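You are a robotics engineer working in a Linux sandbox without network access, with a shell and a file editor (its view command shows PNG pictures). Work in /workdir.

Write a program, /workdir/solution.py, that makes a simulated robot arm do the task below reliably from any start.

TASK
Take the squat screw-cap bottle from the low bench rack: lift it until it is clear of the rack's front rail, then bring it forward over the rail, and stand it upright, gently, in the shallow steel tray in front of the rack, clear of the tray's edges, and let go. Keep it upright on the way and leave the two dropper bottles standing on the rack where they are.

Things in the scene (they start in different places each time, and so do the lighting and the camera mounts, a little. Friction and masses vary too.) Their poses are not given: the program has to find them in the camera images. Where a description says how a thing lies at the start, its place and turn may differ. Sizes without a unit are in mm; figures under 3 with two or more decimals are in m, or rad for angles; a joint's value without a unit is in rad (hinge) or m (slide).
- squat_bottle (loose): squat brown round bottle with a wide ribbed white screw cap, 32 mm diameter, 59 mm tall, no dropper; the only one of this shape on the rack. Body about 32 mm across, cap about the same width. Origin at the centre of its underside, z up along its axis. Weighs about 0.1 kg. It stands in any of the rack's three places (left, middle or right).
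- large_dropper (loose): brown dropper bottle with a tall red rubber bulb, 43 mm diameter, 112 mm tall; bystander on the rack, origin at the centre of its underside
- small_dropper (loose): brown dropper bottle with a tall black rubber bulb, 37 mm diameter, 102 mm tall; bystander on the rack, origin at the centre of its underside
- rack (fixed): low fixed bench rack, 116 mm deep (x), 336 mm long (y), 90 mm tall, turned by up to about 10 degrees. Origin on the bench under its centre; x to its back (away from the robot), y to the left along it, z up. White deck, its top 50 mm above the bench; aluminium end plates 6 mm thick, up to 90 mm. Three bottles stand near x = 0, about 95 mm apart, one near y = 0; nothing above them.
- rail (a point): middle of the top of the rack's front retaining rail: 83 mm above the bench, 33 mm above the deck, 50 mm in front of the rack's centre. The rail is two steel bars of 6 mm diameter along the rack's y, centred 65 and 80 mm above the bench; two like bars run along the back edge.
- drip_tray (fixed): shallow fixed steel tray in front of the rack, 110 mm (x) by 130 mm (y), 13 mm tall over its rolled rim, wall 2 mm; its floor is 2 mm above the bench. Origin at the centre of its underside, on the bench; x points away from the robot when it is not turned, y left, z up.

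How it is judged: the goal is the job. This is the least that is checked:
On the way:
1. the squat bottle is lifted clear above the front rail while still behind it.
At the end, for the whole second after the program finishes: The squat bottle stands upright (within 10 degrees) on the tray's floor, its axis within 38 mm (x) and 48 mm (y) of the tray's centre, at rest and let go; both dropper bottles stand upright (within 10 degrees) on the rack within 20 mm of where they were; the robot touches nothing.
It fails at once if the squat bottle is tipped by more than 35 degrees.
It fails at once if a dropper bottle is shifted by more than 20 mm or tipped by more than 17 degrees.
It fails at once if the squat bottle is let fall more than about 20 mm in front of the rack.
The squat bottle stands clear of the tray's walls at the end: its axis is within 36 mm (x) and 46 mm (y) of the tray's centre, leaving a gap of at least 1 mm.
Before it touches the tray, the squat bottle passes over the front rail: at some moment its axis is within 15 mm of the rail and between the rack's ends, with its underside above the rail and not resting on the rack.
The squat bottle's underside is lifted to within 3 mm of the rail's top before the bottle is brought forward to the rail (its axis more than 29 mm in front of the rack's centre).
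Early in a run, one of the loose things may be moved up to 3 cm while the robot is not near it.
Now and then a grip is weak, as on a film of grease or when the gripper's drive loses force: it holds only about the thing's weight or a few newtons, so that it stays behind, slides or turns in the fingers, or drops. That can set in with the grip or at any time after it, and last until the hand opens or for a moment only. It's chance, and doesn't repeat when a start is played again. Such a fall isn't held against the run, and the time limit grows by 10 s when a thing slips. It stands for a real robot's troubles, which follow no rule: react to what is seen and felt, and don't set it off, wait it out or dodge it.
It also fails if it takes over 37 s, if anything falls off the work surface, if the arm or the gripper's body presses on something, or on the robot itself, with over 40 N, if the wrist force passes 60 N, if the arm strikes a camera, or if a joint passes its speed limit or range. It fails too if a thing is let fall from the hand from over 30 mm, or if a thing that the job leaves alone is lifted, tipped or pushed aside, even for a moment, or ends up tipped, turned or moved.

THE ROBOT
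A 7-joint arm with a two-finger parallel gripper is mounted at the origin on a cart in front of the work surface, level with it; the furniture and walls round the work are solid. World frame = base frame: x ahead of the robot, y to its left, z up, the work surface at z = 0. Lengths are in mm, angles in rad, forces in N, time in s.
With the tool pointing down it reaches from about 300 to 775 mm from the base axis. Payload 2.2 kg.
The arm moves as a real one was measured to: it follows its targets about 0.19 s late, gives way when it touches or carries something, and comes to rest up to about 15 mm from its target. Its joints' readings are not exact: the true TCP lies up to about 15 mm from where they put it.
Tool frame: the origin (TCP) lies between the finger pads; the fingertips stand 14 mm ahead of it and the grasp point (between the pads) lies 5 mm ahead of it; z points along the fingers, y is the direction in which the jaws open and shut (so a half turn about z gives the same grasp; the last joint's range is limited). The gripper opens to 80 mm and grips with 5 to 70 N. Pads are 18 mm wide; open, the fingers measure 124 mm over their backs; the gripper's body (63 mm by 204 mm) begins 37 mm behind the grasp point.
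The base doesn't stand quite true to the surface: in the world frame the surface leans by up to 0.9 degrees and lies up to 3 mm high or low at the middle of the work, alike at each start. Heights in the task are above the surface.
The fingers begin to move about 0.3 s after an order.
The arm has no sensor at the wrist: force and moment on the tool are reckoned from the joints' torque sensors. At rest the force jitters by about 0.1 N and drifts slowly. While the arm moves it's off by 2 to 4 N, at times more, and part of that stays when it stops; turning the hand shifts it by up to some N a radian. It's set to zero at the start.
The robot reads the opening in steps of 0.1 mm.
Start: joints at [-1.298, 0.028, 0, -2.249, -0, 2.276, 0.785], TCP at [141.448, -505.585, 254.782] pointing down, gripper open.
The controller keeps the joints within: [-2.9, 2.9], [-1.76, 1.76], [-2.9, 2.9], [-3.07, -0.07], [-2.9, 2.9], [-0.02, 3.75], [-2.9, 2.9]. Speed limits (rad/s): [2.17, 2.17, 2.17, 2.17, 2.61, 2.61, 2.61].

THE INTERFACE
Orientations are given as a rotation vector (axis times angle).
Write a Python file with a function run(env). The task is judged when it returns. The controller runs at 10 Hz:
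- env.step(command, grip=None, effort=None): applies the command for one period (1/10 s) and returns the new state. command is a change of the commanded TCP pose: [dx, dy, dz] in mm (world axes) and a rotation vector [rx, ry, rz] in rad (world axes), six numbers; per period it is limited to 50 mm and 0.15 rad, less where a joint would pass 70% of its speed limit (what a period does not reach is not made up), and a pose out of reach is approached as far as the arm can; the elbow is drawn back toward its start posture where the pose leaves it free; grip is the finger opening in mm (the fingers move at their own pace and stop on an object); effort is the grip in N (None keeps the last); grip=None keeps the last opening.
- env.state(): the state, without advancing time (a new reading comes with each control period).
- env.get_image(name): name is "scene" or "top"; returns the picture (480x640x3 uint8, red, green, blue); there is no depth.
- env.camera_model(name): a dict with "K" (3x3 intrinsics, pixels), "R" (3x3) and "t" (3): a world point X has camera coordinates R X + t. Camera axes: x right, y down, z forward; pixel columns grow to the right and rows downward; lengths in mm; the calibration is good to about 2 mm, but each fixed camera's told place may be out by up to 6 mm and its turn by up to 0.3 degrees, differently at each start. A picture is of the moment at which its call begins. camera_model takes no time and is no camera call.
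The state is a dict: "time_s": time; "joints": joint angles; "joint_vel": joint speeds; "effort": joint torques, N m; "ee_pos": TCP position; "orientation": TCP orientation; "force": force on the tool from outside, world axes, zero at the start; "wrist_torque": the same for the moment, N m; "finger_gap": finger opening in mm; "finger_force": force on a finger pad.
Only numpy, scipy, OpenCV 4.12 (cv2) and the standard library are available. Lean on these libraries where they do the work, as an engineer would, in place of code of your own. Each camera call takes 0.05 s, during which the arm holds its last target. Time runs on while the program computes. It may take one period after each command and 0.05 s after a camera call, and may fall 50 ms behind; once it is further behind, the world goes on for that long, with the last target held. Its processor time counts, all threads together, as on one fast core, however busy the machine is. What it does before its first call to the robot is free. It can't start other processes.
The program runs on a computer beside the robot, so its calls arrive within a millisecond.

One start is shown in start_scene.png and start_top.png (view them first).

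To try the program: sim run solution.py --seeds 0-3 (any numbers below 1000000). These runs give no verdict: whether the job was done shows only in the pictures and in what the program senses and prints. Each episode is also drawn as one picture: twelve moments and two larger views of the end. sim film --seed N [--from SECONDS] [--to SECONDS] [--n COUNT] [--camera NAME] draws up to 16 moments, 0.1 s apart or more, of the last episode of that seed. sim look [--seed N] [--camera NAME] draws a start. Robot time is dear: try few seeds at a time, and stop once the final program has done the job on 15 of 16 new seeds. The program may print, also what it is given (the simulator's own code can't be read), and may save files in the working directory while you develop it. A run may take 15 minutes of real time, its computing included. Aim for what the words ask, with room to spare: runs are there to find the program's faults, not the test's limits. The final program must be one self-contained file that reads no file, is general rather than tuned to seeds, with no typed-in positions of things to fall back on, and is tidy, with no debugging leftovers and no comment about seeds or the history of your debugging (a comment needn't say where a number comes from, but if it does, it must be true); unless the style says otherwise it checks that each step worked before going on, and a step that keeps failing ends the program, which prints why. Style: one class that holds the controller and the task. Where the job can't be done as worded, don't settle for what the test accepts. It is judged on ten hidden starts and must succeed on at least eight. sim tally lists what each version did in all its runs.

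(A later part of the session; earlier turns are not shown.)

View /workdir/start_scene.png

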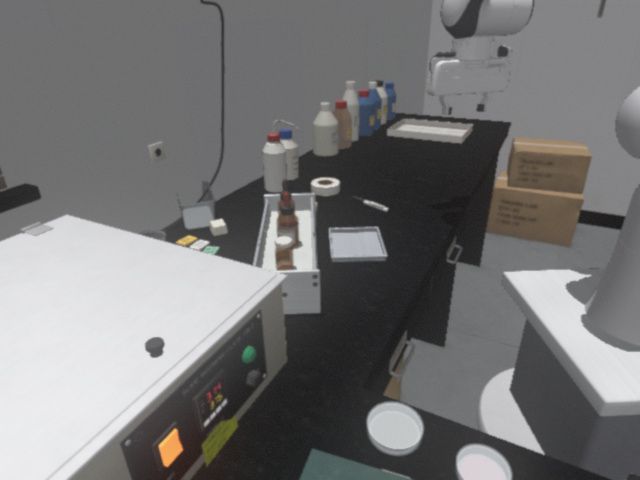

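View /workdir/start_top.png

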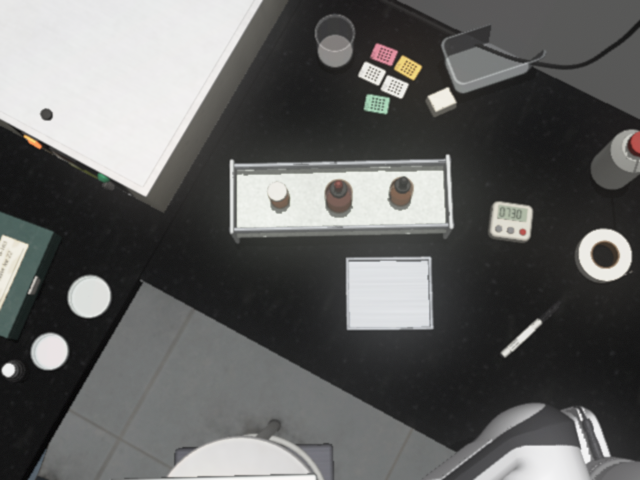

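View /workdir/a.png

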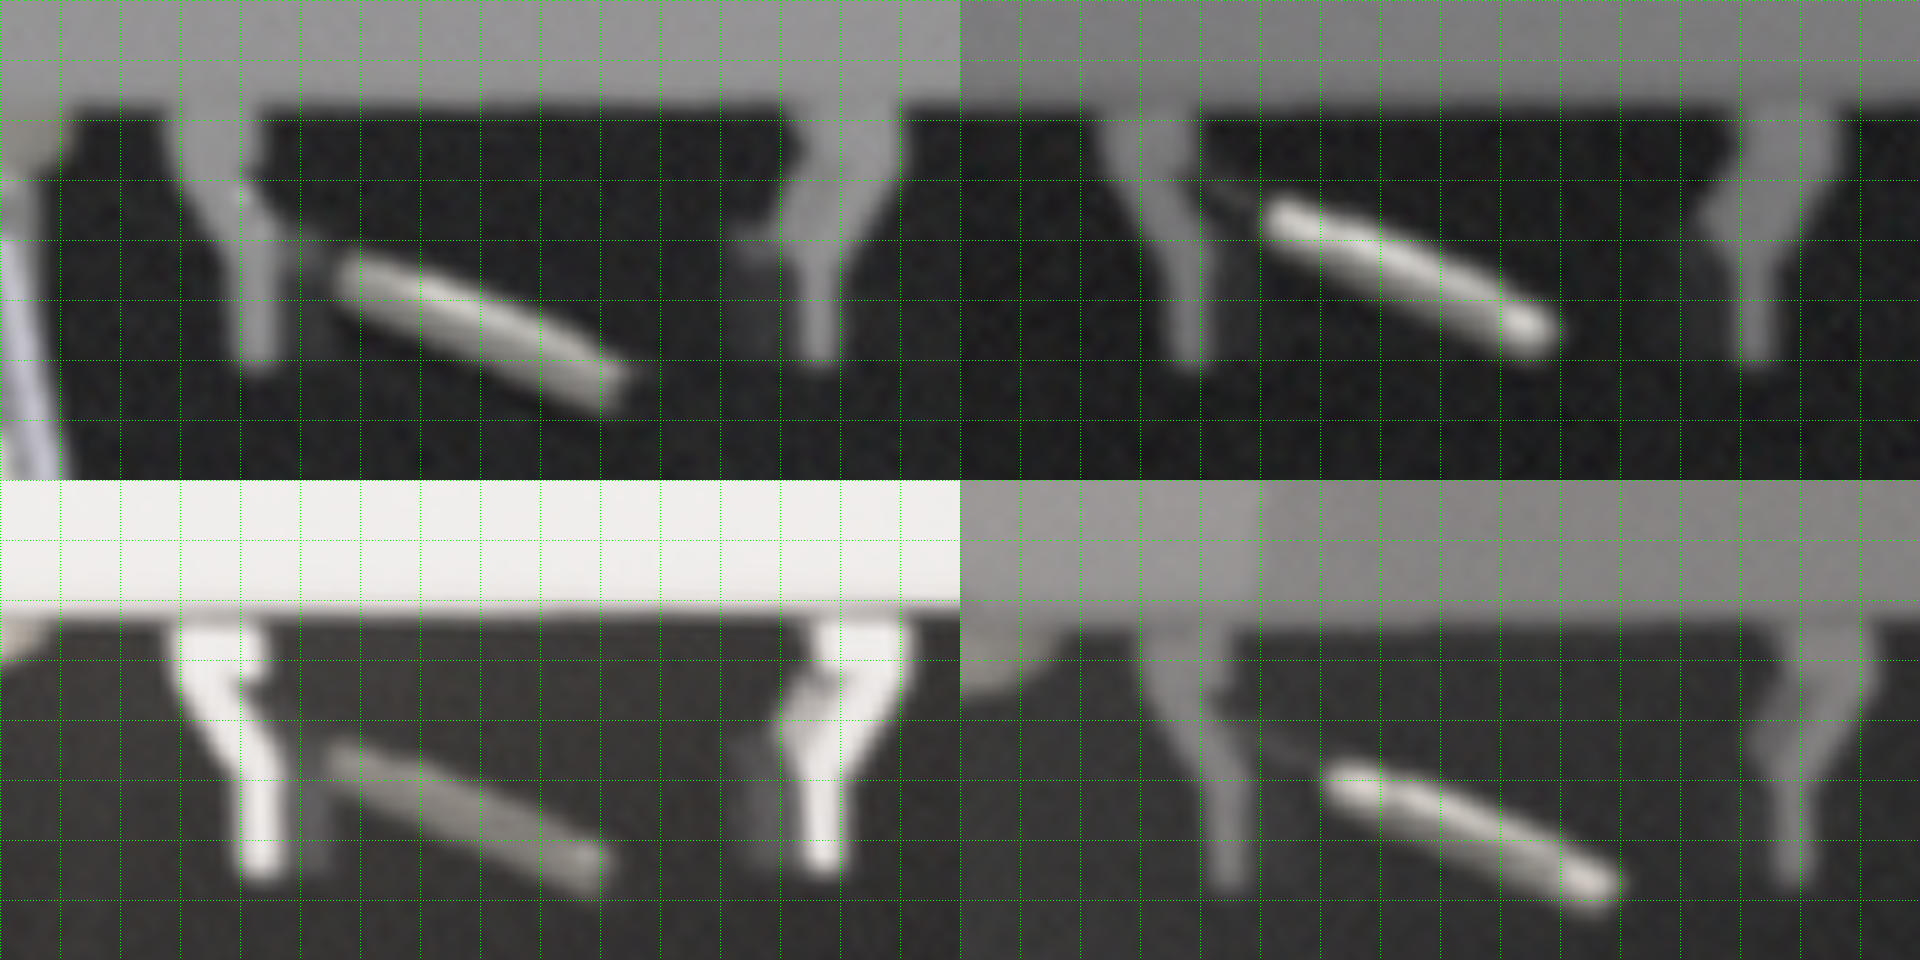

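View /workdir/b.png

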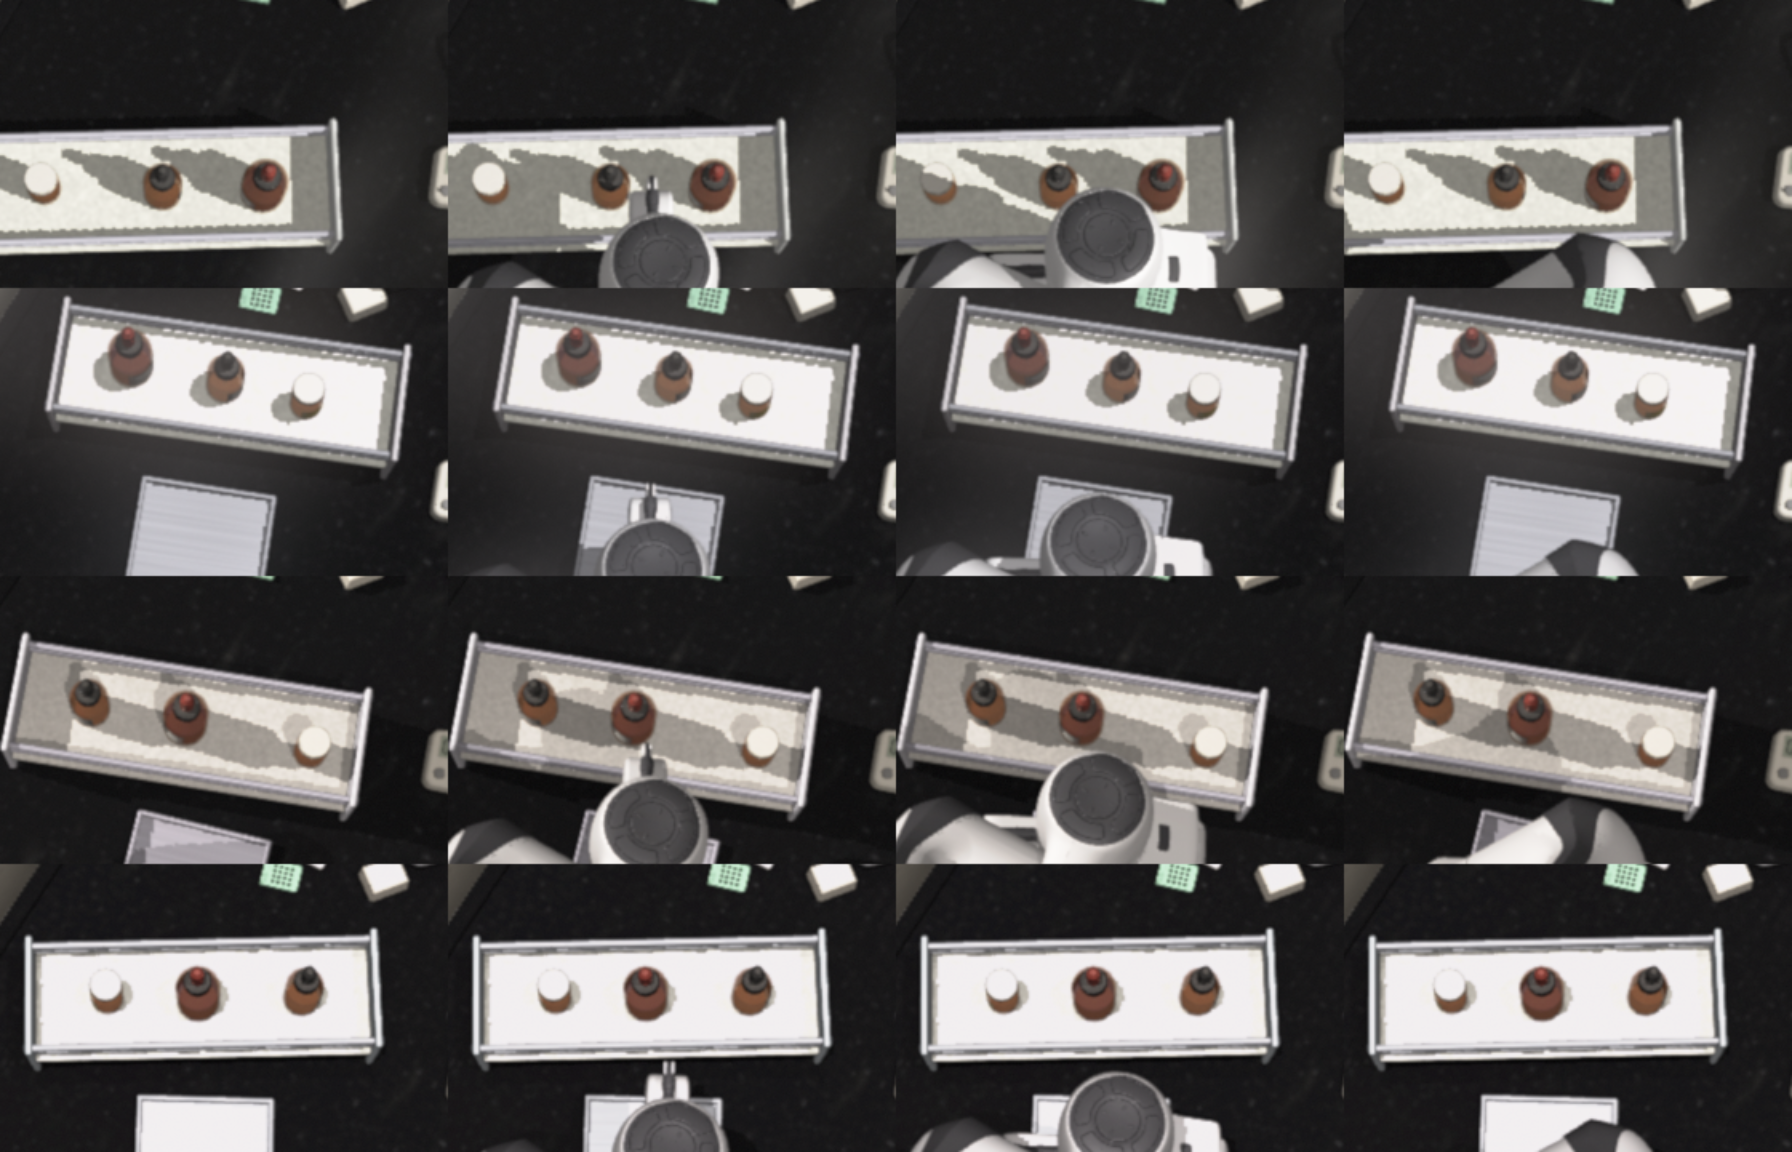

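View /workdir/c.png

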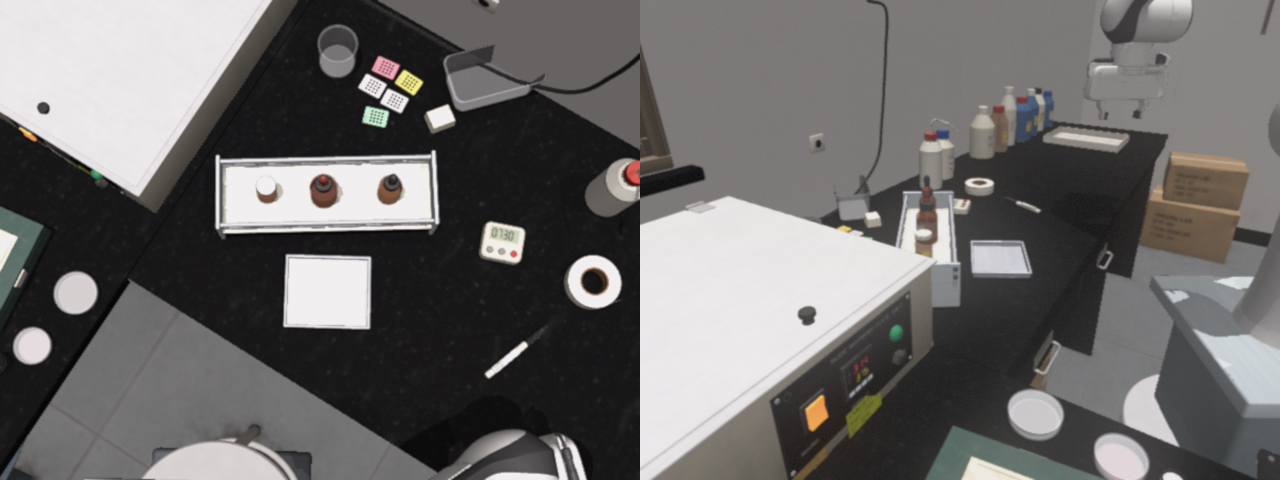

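```bash
cd /workdir; cat > solution.py <<'E'
"""Move the squat bottle from the rack, over its front rail, into the tray.

Positions are kept in the frame of the top camera, with the bench at z = 0.
The scene camera is tied to that frame by the tray, and the arm by looking at
its wrist (top camera) and its fingers (scene camera). Units: mm, rad, N, s.
"""
from collections import deque

import cv2
import numpy as np
from scipy.spatial.transform import Rotation

X, Y, Z = np.eye(3)
LEVEL = np.array([X, Y])
PERIOD = 0.1

# The things.
RACK_SIZE = np.array([116.0, 336.0])
DECK_Z, RAIL_Z, RAIL_X = 50.0, 83.0, -50.0
TRAY_SIZE = np.array([110.0, 130.0])
TRAY_RIM_SIZE = TRAY_SIZE + 4.0
TRAY_RIM_Z, TRAY_FLOOR_Z = 13.0, 2.0
TRAY_GOAL = np.array([30.0, 40.0])      # largest accepted offset from the tray's centre
BOTTLE_RADIUS, BOTTLE_HEIGHT, CAP_RADIUS = 16.0, 59.0, 15.5
DROPPER_COLLAR_RADIUS = 13.0

# The hand.
TIP_AHEAD = 14.0                        # fingertips ahead of the TCP
HAND_HALF_SIZE = np.array([31.5, 102.0])
WRIST_DISC_RADIUS, WRIST_DISC_HEIGHT = 31.5, 287.0   # dark disc on the wrist, above the TCP
# Bright part of a finger from the side: (outward from the pad's face, ahead of the TCP).
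FINGER_OUTLINE = np.array([(8.5, 14), (15.5, 14), (16, -3), (26, -20), (26, -30),
                           (11, -30), (11, -18), (8.5, -5)])
FINGER_HALF_WIDTH = 9.0

# The plan.
OPENING, EFFORT = 66.0, 30.0
GRIP_DEPTH = 20.0                       # fingertips below the top of the cap
GRIP_Z = BOTTLE_HEIGHT - GRIP_DEPTH + TIP_AHEAD      # TCP above the bottle's underside
HOVER_Z = 200.0                         # fingertips pass above the droppers
CARRY_Z = RAIL_Z + GRIP_DEPTH + 8.0 + GRIP_Z         # clears the rail even if the bottle slides
TOUCH_FORCE, BUMP_FORCE = 2.5, 8.0
ATTEMPTS = 4


class Failure(Exception):
    """The job cannot go on."""


class Retry(Exception):
    """A step went wrong, but the job can be taken up again after a new look."""


class BottleTransfer:
    """The arm's controller, the perception and the task."""

    def __init__(self, env):
        self.env = env
        self.cameras = {name: {k: np.array(env.camera_model(name)[k], float) for k in "KRt"}
                        for name in ("top", "scene")}
        self.state = env.state()
        self.offset = np.zeros(3)       # true TCP minus reported TCP
        self.home = self.position()
        heading = self.attitude().apply(X)
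        self.home_yaw = np.arctan2(heading[1], heading[0])
        self.goal, self.yaw = self.home.copy(), self.home_yaw
        self.sent_position, self.sent_attitude = self.position(), self.attitude()
        self.recent = deque([(self.sent_position, self.sent_attitude)] * 3, maxlen=3)
        self.trim = np.zeros(6)         # integral action against friction and sag
        self.opening = None
        self.held_gap = None
        self.rack = self.tray = None    # (centre, yaw)
        self.empty_scene = None

    def say(self, text):
        print(f"{self.state['time_s']:5.1f} s  {text}")

    # ---------------------------------------------------------------- geometry

    @staticmethod
    def to_world(frame, x, y, z):
        centre, yaw = frame
        return centre + Rotation.from_rotvec(yaw * Z).apply([x, y, z])

    @staticmethod
    def to_local(frame, point):
        centre, yaw = frame
        return Rotation.from_rotvec(-yaw * Z).apply(point - centre)

    def corners(self, frame, size, z):
        return [self.to_world(frame, i * size[0] / 2, j * size[1] / 2, z)
                for i in (-1, 1) for j in (-1, 1)]

    @staticmethod
    def circle(centre, radius):
        angle = np.linspace(0, 2 * np.pi, 48, endpoint=False)
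        return centre + radius * np.c_[np.cos(angle), np.sin(angle), 0 * angle]

    def eye(self, name):
        return -self.cameras[name]["R"].T @ self.cameras[name]["t"]

    def homography(self, name, origin, axes, half):
        """Map from a 1 mm grid on a plane, with `origin` at (half, half), to the picture."""
        K, R, t = (self.cameras[name][k] for k in "KRt")
        return K @ np.c_[R @ axes.T, R @ (origin - half * axes.sum(axis=0)) + t]

    def rectify(self, name, image, origin, axes, half):
        return cv2.warpPerspective(image.astype(np.float32),
                                   self.homography(name, origin, axes, half),
                                   (2 * half + 1, 2 * half + 1),
                                   flags=cv2.INTER_LINEAR | cv2.WARP_INVERSE_MAP)

    def silhouette(self, name, points, origin, axes, half):
        """Mask of a convex body as it would appear in the rectified picture."""
        K, R, t = (self.cameras[name][k] for k in "KRt")
        grid = (np.array(points) @ R.T + t) @ K.T @ np.linalg.inv(
            self.homography(name, origin, axes, half)).T
        return self.fill(cv2.convexHull(np.float32(grid[:, :2] / grid[:, 2:]))[:, 0] - half, half)

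    @staticmethod
    def fill(polygon, half):
        """Mask of a polygon given in mm about the middle of the grid."""
        size, fine = 2 * half + 1, 5
        mask = np.zeros((size * fine, size * fine), np.uint8)
        cv2.fillPoly(mask, [np.int32(np.round((polygon + half + 0.5) * fine - 0.5))], 255)
        return cv2.resize(mask, (size, size), interpolation=cv2.INTER_AREA) > 127

    @staticmethod
    def grow(mask, radius):
        disc = cv2.getStructuringElement(cv2.MORPH_ELLIPSE, (2 * radius + 1, 2 * radius + 1))
        return cv2.dilate(np.uint8(mask), disc) > 0

    @staticmethod
    def mean_under(view, mask):
        """Mean of the view under the mask, for each shift of the mask."""
        return cv2.matchTemplate(view, np.float32(mask / mask.sum()), cv2.TM_CCORR)

    @staticmethod
    def peak(scores, axes):
        """Best score and the shift in space that it belongs to."""
        _, best, _, place = cv2.minMaxLoc(scores)
        return best, (np.array(place) - len(scores) // 2) @ axes

    # -------------------------------------------------------------- perception

    @staticmethod
    def grey(image):
        return cv2.cvtColor(image, cv2.COLOR_RGB2GRAY).astype(np.float32)

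    @staticmethod
    def brownness(image):
        red, blue = np.float32(image[..., 0]), np.float32(image[..., 2])
        return np.clip(((red - blue) / (red + 25) - 0.12) / 0.2, 0, 1)

    def find_rectangle(self, image, size, z, what):
        """Pose of the bright rectangle of this size, at height z, in the top picture."""
        to_plane = np.linalg.inv(self.homography("top", z * Z, LEVEL, 0))
        grey, found = self.grey(image), []
        for level in (65, 80, 100, 125):
            mask = cv2.morphologyEx(np.uint8(grey > level), cv2.MORPH_CLOSE, np.ones((3, 3)))
            cv2.fillPoly(mask, cv2.findContours(mask, cv2.RETR_CCOMP, cv2.CHAIN_APPROX_SIMPLE)[0][:0], 1)
            mask = cv2.morphologyEx(mask, cv2.MORPH_OPEN, np.ones((2, 2)) if False else np.ones((3, 3)))
            for contour in cv2.findContours(mask, cv2.RETR_LIST, cv2.CHAIN_APPROX_SIMPLE)[0]:
                outline = cv2.perspectiveTransform(np.float32(contour), to_plane)
                if cv2.contourArea(outline) < 0.8 * size.prod():
                    continue
                centre, sides, angle = cv2.minAreaRect(outline)
                if sides[0] > sides[1]:
                    sides, angle = sides[::-1], angle - 90
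                found.append((np.abs(sides - size).sum(), np.array([*centre, 0.0]),
                              np.radians((angle + 90) % 180 - 90)))
        misfit, centre, yaw = min(found, key=lambda f: f[0], default=(np.inf, None, None))
        if misfit > 0.08 * size.sum():
            raise Failure(f"the {what} is not in the top picture")
        return centre, yaw

    def find_bottle(self, image, around, reach):
        """Underside of the upright squat bottle near `around`, at that height, or None.

        From above it is a pale disc with a brown crescent on the camera's side.
        """
        brown = self.brownness(image)
        not_cap = np.maximum(brown, np.clip((110 - self.grey(image)) / 30, 0, 1))
        base, half = np.array(around, float), 42
        for span in (reach, 8):
            top = base + BOTTLE_HEIGHT * Z
            plane = (top, LEVEL, half)
            cap = self.silhouette("top", self.circle(top, CAP_RADIUS), *plane)
            body = self.silhouette("top", np.r_[self.circle(base, BOTTLE_RADIUS),
                                                self.circle(top, CAP_RADIUS)], *plane)
            brown_view = self.rectify("top", brown, top, LEVEL, half + span)
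            not_cap_view = self.rectify("top", not_cap, top, LEVEL, half + span)
            score, shift = self.peak(self.mean_under(brown_view, body & ~cap)
                                     - self.mean_under(brown_view, self.grow(body, 4) & ~body)
                                     - 2 * self.mean_under(not_cap_view, cap), LEVEL)
            base += shift
        self.score = score
        return base if score > 0.3 else None

    def find_droppers(self, image, bottle):
        """Places of the brown things on the rack other than the squat bottle."""
        plane = (self.to_world(self.rack, 0, 0, DECK_Z + 35), LEVEL, 180)
        mask = self.rectify("top", self.brownness(image), *plane) > 0.5
        mask &= self.silhouette("top", self.corners(self.rack, RACK_SIZE, RAIL_Z), *plane)
        mask &= ~self.silhouette("top", np.r_[self.circle(bottle, BOTTLE_RADIUS + 3), self.circle(
            bottle + BOTTLE_HEIGHT * Z, BOTTLE_RADIUS + 3)], *plane)
        contours = cv2.findContours(np.uint8(mask), cv2.RETR_EXTERNAL, cv2.CHAIN_APPROX_SIMPLE)[0]
        return [plane[0] + (np.array(cv2.minEnclosingCircle(c)[0]) - plane[2]) @ LEVEL
                for c in contours if cv2.contourArea(c) > 300]

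    def align_scene_camera(self):
        """Shift the scene camera's model until it sees the tray where the top camera does."""
        centre, axes, half, reach = self.tray[0], np.array([X, Z]), 110, 25
        tray = self.silhouette("scene", self.corners(self.tray, TRAY_SIZE, 0)
                               + self.corners(self.tray, TRAY_RIM_SIZE, TRAY_RIM_Z - 1),
                               centre, axes, half)
        view = self.rectify("scene", self.empty_scene, centre, axes, half + reach)
        view = np.clip((view - np.percentile(view, 30) - 15) / 50, 0, 1).astype(np.float32)
        score, shift = self.peak(self.mean_under(view, tray & self.grow(~tray, 4))
                                 - self.mean_under(view, self.grow(tray, 4) & ~tray), axes)
        if score < 0.25:
            raise Failure("the tray is not in the scene picture")
        self.cameras["scene"]["t"] += self.cameras["scene"]["R"] @ shift
        self.say(f"scene shift {shift} {score:.2f}")

    def wrist_shift(self, image):
        """How far the wrist's dark disc is from where it is expected, or None."""
        centre, half, reach = self.position() - self.attitude().apply(WRIST_DISC_HEIGHT * Z), 40, 30
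        radius = np.hypot(*np.mgrid[-half:half + 1, -half:half + 1]) - WRIST_DISC_RADIUS
        view = self.rectify("top", np.clip(self.grey(image), 60, 180), centre, LEVEL, half + reach)
        score, shift = self.peak(self.mean_under(view, (radius > 0) & (radius < 3))
                                 - self.mean_under(view, (radius < 0) & (radius > -3)), LEVEL)
        self.score = score
        return shift if score > 15 else None

    def finger_shift(self, image):
        """How far the fingers are, in their own plane, from where they are expected, or None."""
        side, *axes = self.attitude().as_matrix().T
        axes, half, reach = np.array(axes), 75, 35
        origin = self.position() + FINGER_HALF_WIDTH * side * np.sign(
            side @ (self.eye("scene") - self.position()))
        outline = FINGER_OUTLINE + (self.state["finger_gap"] / 2, 0)
        fingers = self.fill(outline, half) | self.fill(outline * (-1, 1), half)
        beside = self.grow(fingers, 4) & ~fingers
        beside[:half + int(outline[:, 1].min()) + 2] = False
        before, now = (self.rectify("scene", picture, origin, axes, half + reach)
                       for picture in (self.empty_scene, self.grey(image)))
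        bench = np.percentile(before, 30)
        contrast = np.percentile(now, 85) - bench
        view = np.clip((now - bench) / contrast * 2.5 - 0.6, 0, 1) - 0.5
        view = np.float32(np.where(before < bench + 30, view, 0))
        score, shift = self.peak(self.mean_under(view, fingers) - self.mean_under(view, beside), axes)
        self.score = score
        return shift if score > 0.3 else None

    # -------------------------------------------------------------- controller

    def position(self):
        return np.array(self.state["ee_pos"]) + self.offset

    def attitude(self):
        return Rotation.from_rotvec(self.state["orientation"])

    def tick(self, goal, yaw, gain=0.25):
        """Follow the goal, tool down, for one period; the trim allows for the arm's lag."""
        self.goal, self.yaw = np.array(goal, float), yaw
        position = self.goal - self.offset
        attitude = Rotation.from_euler("xz", [np.pi, yaw])
        target = position + self.trim[:3]
        target_attitude = Rotation.from_rotvec(self.trim[3:]) * attitude
        command = np.r_[target - self.sent_position,
                        (target_attitude * self.sent_attitude.inv()).as_rotvec()]
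        self.state = self.env.step(command, grip=self.opening, effort=EFFORT)
        self.sent_position, self.sent_attitude = target, target_attitude
        self.recent.append((position, attitude))
        due_position, due_attitude = self.recent[0]
        error = np.r_[np.clip(due_position - self.state["ee_pos"], -5, 5),
                      np.clip((due_attitude * self.attitude().inv()).as_rotvec(), -0.015, 0.015)]
        limit = np.repeat([15.0, 0.05], 3)
        self.trim = np.clip(self.trim + gain * error, -limit, limit)

    def move(self, goal, yaw=None, speed=250.0, stop=None):
        """Go smoothly in a straight line. Returns False if `stop` cut the move short."""
        start, start_yaw = self.goal, self.yaw
        turn = 0.0 if yaw is None else yaw - start_yaw
        distance = np.linalg.norm(goal - start)
        duration = max(1.5 * distance / speed, np.sqrt(distance / 120), 1.2 * abs(turn), PERIOD)
        steps = int(np.ceil(duration / PERIOD))
        for u in np.arange(1, steps + 1) / steps:
            share = u * u * (3 - 2 * u)
            self.tick(start + share * (goal - start), start_yaw + share * turn)
            if stop and stop():
                return False
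        return True

    def settle(self, tolerance=1.2, patience=1.5):
        """Hold the goal until the arm rests on it."""
        for _ in range(round(patience / PERIOD)):
            before = self.position()
            self.tick(self.goal, self.yaw)
            if (np.linalg.norm(self.position() - self.goal) < tolerance
                    and np.linalg.norm(self.position() - before) < tolerance / 2):
                return
        if np.linalg.norm(self.position() - self.goal) > tolerance + 4:
            raise Retry("the arm does not reach its goal")

    def set_fingers(self, opening):
        """Order an opening and wait until the fingers have stopped."""
        self.opening = opening
        for step in range(20):
            before = self.state["finger_gap"]
            self.tick(self.goal, self.yaw, gain=0.0)
            if step >= 4 and abs(self.state["finger_gap"] - before) < 0.3:
                return

    def upward_force(self):
        return self.state["force"][2]

    # -------------------------------------------------------------------- task

    def survey(self):
        top = self.env.get_image("top")
        self.empty_scene = self.grey(self.env.get_image("scene"))
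        self.rack = self.find_rectangle(top, RACK_SIZE + 3, RAIL_Z, "rack")
        self.tray = self.find_rectangle(top, TRAY_RIM_SIZE, TRAY_RIM_Z, "tray")
        self.align_scene_camera()
        return self.locate_bottle(top)

    def locate_bottle(self, image):
        """Underside of the bottle, standing on the rack or else in front of it."""
        bottle = self.find_bottle(image, self.to_world(self.rack, 0, 0, DECK_Z), 160)
        if bottle is None or np.any(np.abs(self.to_local(self.rack, bottle)[:2]) > RACK_SIZE / 2):
            bottle = self.find_bottle(image, self.to_world(self.tray, 0, 0, TRAY_FLOOR_Z), 220)
        if bottle is None:
            raise Failure("the squat bottle is not seen standing upright")
        self.say(f"bottle at {bottle.round(1)} {self.score:.2f}")
        return bottle

    def calibrate_hand(self, bottle):
        """Show the hand to both cameras in front of the rack and correct the TCP by it."""
        along = min(self.to_local(self.rack, bottle)[1] - 55, self.to_local(self.rack, self.tray[0])[1])
        self.opening = OPENING
        self.move(self.to_world(self.rack, -190, along, 110), self.rack[1] - np.pi / 2, speed=320)
        for _ in range(3):
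            self.settle(tolerance=2.0)
            shift = self.wrist_shift(self.env.get_image("top"))
            self.say(f"wrist {shift} {self.score:.2f}")
            if shift is not None:
                self.correct(shift[1] * Y)
                shift = self.finger_shift(self.env.get_image("scene"))
                self.say(f"fingers {shift} {self.score:.2f}")
            if shift is not None:
                self.correct(shift)
                self.say(f"hand found {self.offset.round(1)} from its reported place")
                return
            self.move(self.goal + (5, -20, -10))
        raise Failure("the hand is not seen in the pictures")

    def correct(self, shift):
        self.offset = self.offset + shift
        self.goal = self.goal + shift

    def grasp_yaw(self, bottle, droppers):
        """Jaws across the rack, turned as far as needed to keep the hand from the droppers."""
        if bottle[2] < DECK_Z:
            return self.rack[1]

        def clearance(yaw):
            gaps = [np.linalg.norm(np.maximum(
                np.abs(self.to_local((bottle, yaw), d)[:2]) - HAND_HALF_SIZE, 0)) for d in droppers]
            return min([15.0] + [gap - DROPPER_COLLAR_RADIUS for gap in gaps])

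        turns = sorted(np.radians(np.arange(-30, 31, 5)), key=abs)
        return max(self.rack[1] - np.pi / 2 + np.array(turns), key=clearance)

    def pick(self, bottle, droppers):
        """Come down on the bottle and grip it by its cap and shoulder."""
        yaw = self.grasp_yaw(bottle, droppers)
        above = np.r_[bottle[:2], HOVER_Z]
        self.move(np.r_[self.goal[:2] + 0.15 * (above - self.goal)[:2], HOVER_Z - 10])
        self.move(above, yaw)
        self.settle(tolerance=2.0)
        shift = self.wrist_shift(self.env.get_image("top"))
        self.say(f"wrist {shift} {self.score:.2f}")
        if shift is not None and abs(shift[1]) < 8:
            self.correct(shift[1] * Y)
        free = self.upward_force()
        bumped = lambda: self.upward_force() - free > BUMP_FORCE
        if not (self.move(bottle + (BOTTLE_HEIGHT + TIP_AHEAD + 12) * Z, stop=bumped)
                and self.move(bottle + GRIP_Z * Z, speed=70, stop=bumped)):
            raise Retry("the hand met something on its way down")
        self.settle()
        self.say(f"at grasp {(self.position() - self.goal).round(1)}")
        self.set_fingers(0.0)
        self.held_gap = self.state["finger_gap"]
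        self.say(f"gripped {self.held_gap:.1f} mm with {self.state['finger_force']:.0f} N")
        if abs(self.held_gap - 2 * BOTTLE_RADIUS) > 4:
            raise Retry("the fingers did not close on the bottle")

    def lost(self):
        return self.state["finger_gap"] < self.held_gap - 8

    def carry(self):
        """Lift straight up, go forward over the rail and on to above the tray."""
        along = self.to_local(self.rack, self.goal)[1]
        legs = [(np.r_[self.goal[:2], CARRY_Z], None),
                (self.to_world(self.rack, RAIL_X - 45, along, CARRY_Z), None),
                (self.to_world(self.tray, 0, 0, CARRY_Z - 15), self.rack[1])]
        for goal, yaw in legs:
            if not self.move(goal, yaw, speed=200, stop=self.lost):
                raise Retry("the bottle slipped out of the fingers")
            if yaw is None and goal is legs[0][0]:
                self.settle(tolerance=4.0)

    def place(self):
        """Lower the bottle until the tray's floor is felt, and let go."""
        expected = TRAY_FLOOR_Z + GRIP_Z
        if not self.move(self.to_world(self.tray, 0, 0, expected + GRIP_DEPTH + 6), stop=self.lost):
            raise Retry("the bottle slipped out of the fingers")
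        forces = deque(maxlen=6)
        while self.position()[2] > expected - 10 and self.goal[2] > expected - 20:
            self.tick(self.goal - 1.5 * Z, self.yaw, gain=0.0)
            if self.lost():
                raise Retry("the bottle slipped out of the fingers")
            forces.append(self.upward_force())
            if len(forces) > 3 and forces[-1] - min(forces) > TOUCH_FORCE:
                break
        self.say(f"set down {self.position()[2] - expected:+.1f} mm from the expected height")
        self.goal = self.goal + 2 * Z
        self.set_fingers(OPENING)

    def withdraw(self):
        """Open, rise clear of everything and go back to where the cameras have a free view."""
        if self.opening != OPENING:
            self.set_fingers(OPENING)
        self.move(np.r_[self.goal[:2], max(HOVER_Z, self.goal[2])])
        self.move(self.home, self.home_yaw, speed=320)

    def in_tray(self, bottle):
        return bottle[2] < DECK_Z and np.all(np.abs(self.to_local(self.tray, bottle)[:2]) < TRAY_GOAL)

    def run(self):
        self.calibrate_hand(self.survey())
        for attempt in range(ATTEMPTS + 1):
            image = self.env.get_image("top")
            bottle = self.locate_bottle(image)
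            if self.in_tray(bottle):
                self.say(f"done: the bottle stands at {self.to_local(self.tray, bottle)[:2].round()} in the tray")
                return
            if attempt == ATTEMPTS:
                raise Failure(f"the bottle is not in the tray after {ATTEMPTS} attempts")
            try:
                self.pick(bottle, self.find_droppers(image, bottle))
                self.carry()
                self.place()
            except Retry as trouble:
                self.say(trouble)
            self.withdraw()


def run(env):
    task = BottleTransfer(env)
    try:
        task.run()
    except (Failure, Retry) as reason:
        task.say(f"stopped: {reason}")
E
python3 - <<'E'
s=open('/workdir/solution.py').read()
a=s.index('            cv2.fillPoly(mask, cv2.findC'); b=s.index('            for contour in cv2.findContours(mask, cv2.RETR_LIST')
s=s[:a]+'            mask = cv2.morphologyEx(mask, cv2.MORPH_OPEN, np.ones((3, 3)))\n'+s[b:]
open('/workdir/solution.py','w').write(s)
E
cat > off.py <<'E'
import pickle,glob,cv2,numpy as np,time,solution as S
np.set_printoptions(precision=1,suppress=True,linewidth=200)
class Env:
    def __init__(s,d): s.d=d
    def camera_model(s,n): return s.d[n][1]
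    def get_image(s,n): return s.d[n][0]
    def state(s): return s.d['s']
def proj(c,P):
    q=(np.asarray(P,float)@c['R'].T+c['t'])@c['K'].T
    return q[...,:2]/q[...,2:]
def draw(im,c,P,col,box,k):
    for p in proj(c,P): cv2.circle(im,tuple(np.int32((p-box+.5)*k-.5)),1,col,-1)
Ls=[[pickle.load(open(f,'rb'))] for f in sorted(glob.glob('d/*.pkl'))]+[pickle.load(open(f,'rb')) for f in sorted(glob.glob('e/*.pkl'))]
A=[];B=[]
for L in Ls:
    T=S.BottleTransfer(Env(L[0])); t=time.process_time(); b=T.survey(); t=time.process_time()-t
    dr=T.find_droppers(L[0]['top'][0],b)
    print('   rack',T.rack[0],np.degrees(T.rack[1]).round(1),'tray',T.to_local(T.rack,T.tray[0]),np.degrees(T.tray[1]).round(1),'b',T.to_local(T.rack,b)[:2],[T.to_local(T.rack,d)[:2] for d in dr],round(t,2))
    im=cv2.resize(L[0]['top'][0][110:350,200:480,::-1],None,fx=1.8,fy=1.8,interpolation=cv2.INTER_CUBIC); c=T.cameras['top']
    draw(im,c,T.circle(b+[0,0,59],15.5)[::3],(255,0,0),(200,110),1.8); draw(im,c,T.corners(T.rack,S.RACK_SIZE,90)+T.corners(T.tray,S.TRAY_RIM_SIZE,13)+dr,(0,255,0),(200,110),1.8); A.append(im)
    c=T.cameras['scene']; o=np.int32(proj(c,T.tray[0]))-(60,40)
    im=cv2.resize(L[0]['scene'][0][o[1]:o[1]+80,o[0]:o[0]+120,::-1],None,fx=4,fy=4,interpolation=cv2.INTER_CUBIC)
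    draw(im,c,T.corners(T.tray,S.TRAY_RIM_SIZE,12)+T.corners(T.tray,S.TRAY_SIZE,0),(0,0,255),o,4); B.append(im)
    for i in (1,2,3,8) if len(L)>1 else ():
        T.state=L[i]['s']; T.offset=np.zeros(3); w=T.wrist_shift(L[i]['top'][0]); print('      ',i,'wrist',w,round(T.score),end=' ')
        if i<3: T.offset[1]=w[1]; print('fing',T.finger_shift(L[i]['scene'][0]),round(T.score,2),T.find_bottle(L[i]['top'][0],T.to_world(T.rack,0,0,50),160),round(T.score,2),end='')
        print()
for n,I in (('a.png',A),('b.png',B)): cv2.imwrite(n,np.vstack([np.hstack(I[i:i+4]) for i in (0,4,8,12)]))
E
python3 off.py
```

```text
  0.1 s  scene shift [9. 0. 0.] 0.56
  0.1 s  bottle at [ 525.5 -218.7   50. ] 0.60
   rack [ 523.5 -221.7    0. ] 8.7 tray [-145.3  -62.6    0. ] 6.7 b [2.4 2.7] [array([ 1.7, 90.8]), array([ -1.5, -91.8])] 0.05
  0.1 s  scene shift [-10.   0.   3.] 0.67
  0.1 s  bottle at [ 645.5 -109.5   50. ] 0.59
   rack [ 624.5 -200.5    0. ] -9.8 tray [-141.4  -60.     0. ] -14.1 b [ 5.2 93.2] [array([5.6, 3. ]), array([  4.5, -98.4])] 0.07
  0.1 s  scene shift [1. 0. 1.] 0.59
  0.1 s  bottle at [ 565.8 -260.8   50. ] 0.47
   rack [ 559.8 -170.8    0. ] 1.6 tray [-140.8  -20.6    0. ] -2.9 b [  3.5 -90.1] [array([ 7.6, 90.1]), array([-7.4, -1.6])] 0.04
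  0.1 s  scene shift [7. 0. 6.] 0.65
  0.1 s  bottle at [599.8 -80.9  50. ] 0.63
   rack [ 589.8 -178.9    0. ] -4.6 tray [-141.  -23.    0.] -4.0 b [ 2.1 98.5] [array([-8.2,  1. ]), array([ -1.8, -91.4])] 0.04
  0.1 s  scene shift [-7.  0. -5.] 0.49
  0.1 s  bottle at [594.5 -79.8  50. ] 0.64
   rack [ 570.5 -175.8    0. ] -8.3 tray [-139.5  -51.4    0. ] -9.5 b [ 9.9 98.5] [array([1.5, 0.7]), array([  0.2, -94.4])] 0.04
  0.1 s  scene shift [7. 0. 8.] 0.64
  0.1 s  bottle at [ 505.6 -201.1   50. ] 0.54
   rack [ 502.6 -198.1    0. ] -8.5 tray [-137.1  -72.1    0. ] -6.6 b [ 3.4 -2.5] [array([ 4.2, 93.3]), array([  0.7, -93.2])] 0.04
  0.1 s  scene shift [3. 0. 4.] 0.63
  0.1 s  bottle at [ 569.7 -133.9   50. ] 0.37
   rack [ 568.7 -199.9    0. ] -2.4 tray [-145.6   -5.2    0. ] -1.2 b [-1.7 66. ] [array([ 4.5, -1.3]), array([-12.4, -90.5])] 0.04
  0.1 s  scene shift [-6.  0.  1.] 0.59
  0.1 s  bottle at [ 581.5 -322.    50. ] 0.53
   rack [ 590.5 -213.     0. ] -5.4 tray [-144.7    9.3    0. ] -8.4 b [   1.3 -109.4] [array([ 0.7, 94.3]), array([-8.2,  2.2])] 0.04
  0.1 s  scene shift [4. 0. 4.] 0.70
  0.1 s  bottle at [548.3 -80.3  50. ] 0.67
   rack [ 549.3 -170.3    0. ] 5.4 tray [-141.3  -29.5    0. ] 9.2 b [ 7.4 89.7] [array([ 4.4, -0.9]), array([ -5.8, -97.2])] 0.04
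  0.1 s  scene shift [-12.   0.   0.] 0.55
  0.1 s  bottle at [ 533.7 -209.6   50. ] 0.54
   rack [ 526.7 -201.6    0. ] 5.2 tray [-139.9  -59.3    0. ] 3.2 b [ 6.2 -8.6] [array([-7.4, 94.3]), array([ -9.7, -91.3])] 0.03
  0.1 s  scene shift [-1.  0.  3.] 0.70
  0.1 s  bottle at [ 593.8 -152.6   50. ] 0.58
   rack [ 580.8 -215.6    0. ] -7.2 tray [-145.7    1.     0. ] -3.8 b [ 5.  64.1] [array([ 0.3, -3.5]), array([  2.8, -93.1])] 0.04
  0.1 s  scene shift [5. 0. 4.] 0.60
  0.1 s  bottle at [ 509.8 -291.5   50. ] 0.65
   rack [ 524.8 -178.5    0. ] -9.2 tray [-138.4  -35.     0. ] -11.9 b [   3.2 -113.9] [array([ 7.1, 93.5]), array([-1.6,  1.3])] 0.04
  0.1 s  scene shift [-3.  0.  2.] 0.71
  0.1 s  bottle at [519.9 -74.1  50. ] 0.49
   rack [ 511.9 -184.1    0. ] 0.6 tray [-146.6  -56.4    0. ] 0.2 b [  9.1 109.9] [array([ 1.4, -3.3]), array([ -0. , -98.5])] 0.04
       1 wrist [-4. -6.  0.] 51 fing [-7.1  0.  -6.9] 0.74 [519.9 -74.1  50. ] 0.56
       2 wrist [-4. -6.  0.] 51 fing [-7.1 -0.  -6.9] 0.59 [518.9 -75.1  50. ] 0.56
       3 wrist [-4. -6.  0.] 49 
       8 wrist [-4. -2.  0.] 42 
  0.1 s  scene shift [-5.  0. 10.] 0.64
  0.1 s  bottle at [ 618.2 -312.1   50. ] 0.48
   rack [ 630.2 -236.1    0. ] -8.3 tray [-146.1    5.6    0. ] -8.7 b [ -0.9 -76.9] [array([ 3.2, 94.9]), array([-1.8,  2.1])] 0.04
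       1 wrist [1. 2. 0.] 48 fing [  0.8   0.1 -11. ] 0.75 [ 618.2 -312.1   50. ] 0.49
       2 wrist [1. 2. 0.] 47 fing [  0.8   0.  -11. ] 0.58 [ 618.2 -312.1   50. ] 0.49
       3 wrist [1. 3. 0.] 46 
       8 wrist [1. 5. 0.] 40 
  0.1 s  scene shift [-6.  0. -2.] 0.51
  0.1 s  bottle at [ 528.5 -330.    50. ] 0.56
   rack [ 548.5 -211.     0. ] -7.9 tray [-140.5  -27.6    0. ] -12.2 b [  -3.4 -120.6] [array([ 1.7, 95.1]), array([3.3, 2. ])] 0.03
       1 wrist [-3. -4.  0.] 55 fing [-5.2  0.1 -8.9] 0.72 [ 528.5 -330.    50. ] 0.56
       2 wrist [-3. -4.  0.] 55 fing [-5.2 -0.  -7.9] 0.59 [ 528.5 -330.    50. ] 0.56
       3 wrist [-3. -4.  0.] 55 
       8 wrist [-5. -3.  0.] 45 
  0.1 s  scene shift [-6.  0. -2.] 0.60
  0.1 s  bottle at [ 589.9 -108.6   50. ] 0.57
   rack [ 586.9 -201.6    0. ] 2.5 tray [-143.     1.3    0. ] -0.1 b [ 7.  92.8] [array([0.1, 4.7]), array([ -0.8, -95.9])] 0.03
       1 wrist [-5. -4.  0.] 51 fing [-6.2  0.1 -8.9] 0.78 [ 589.9 -108.6   50. ] 0.57
       2 wrist [-5. -4.  0.] 50 fing [-6.2 -0.  -8.9] 0.61 [ 589.9 -108.6   50. ] 0.57
       3 wrist [-5. -3.  0.] 49 
       8 wrist [-6. -1.  0.] 38
```

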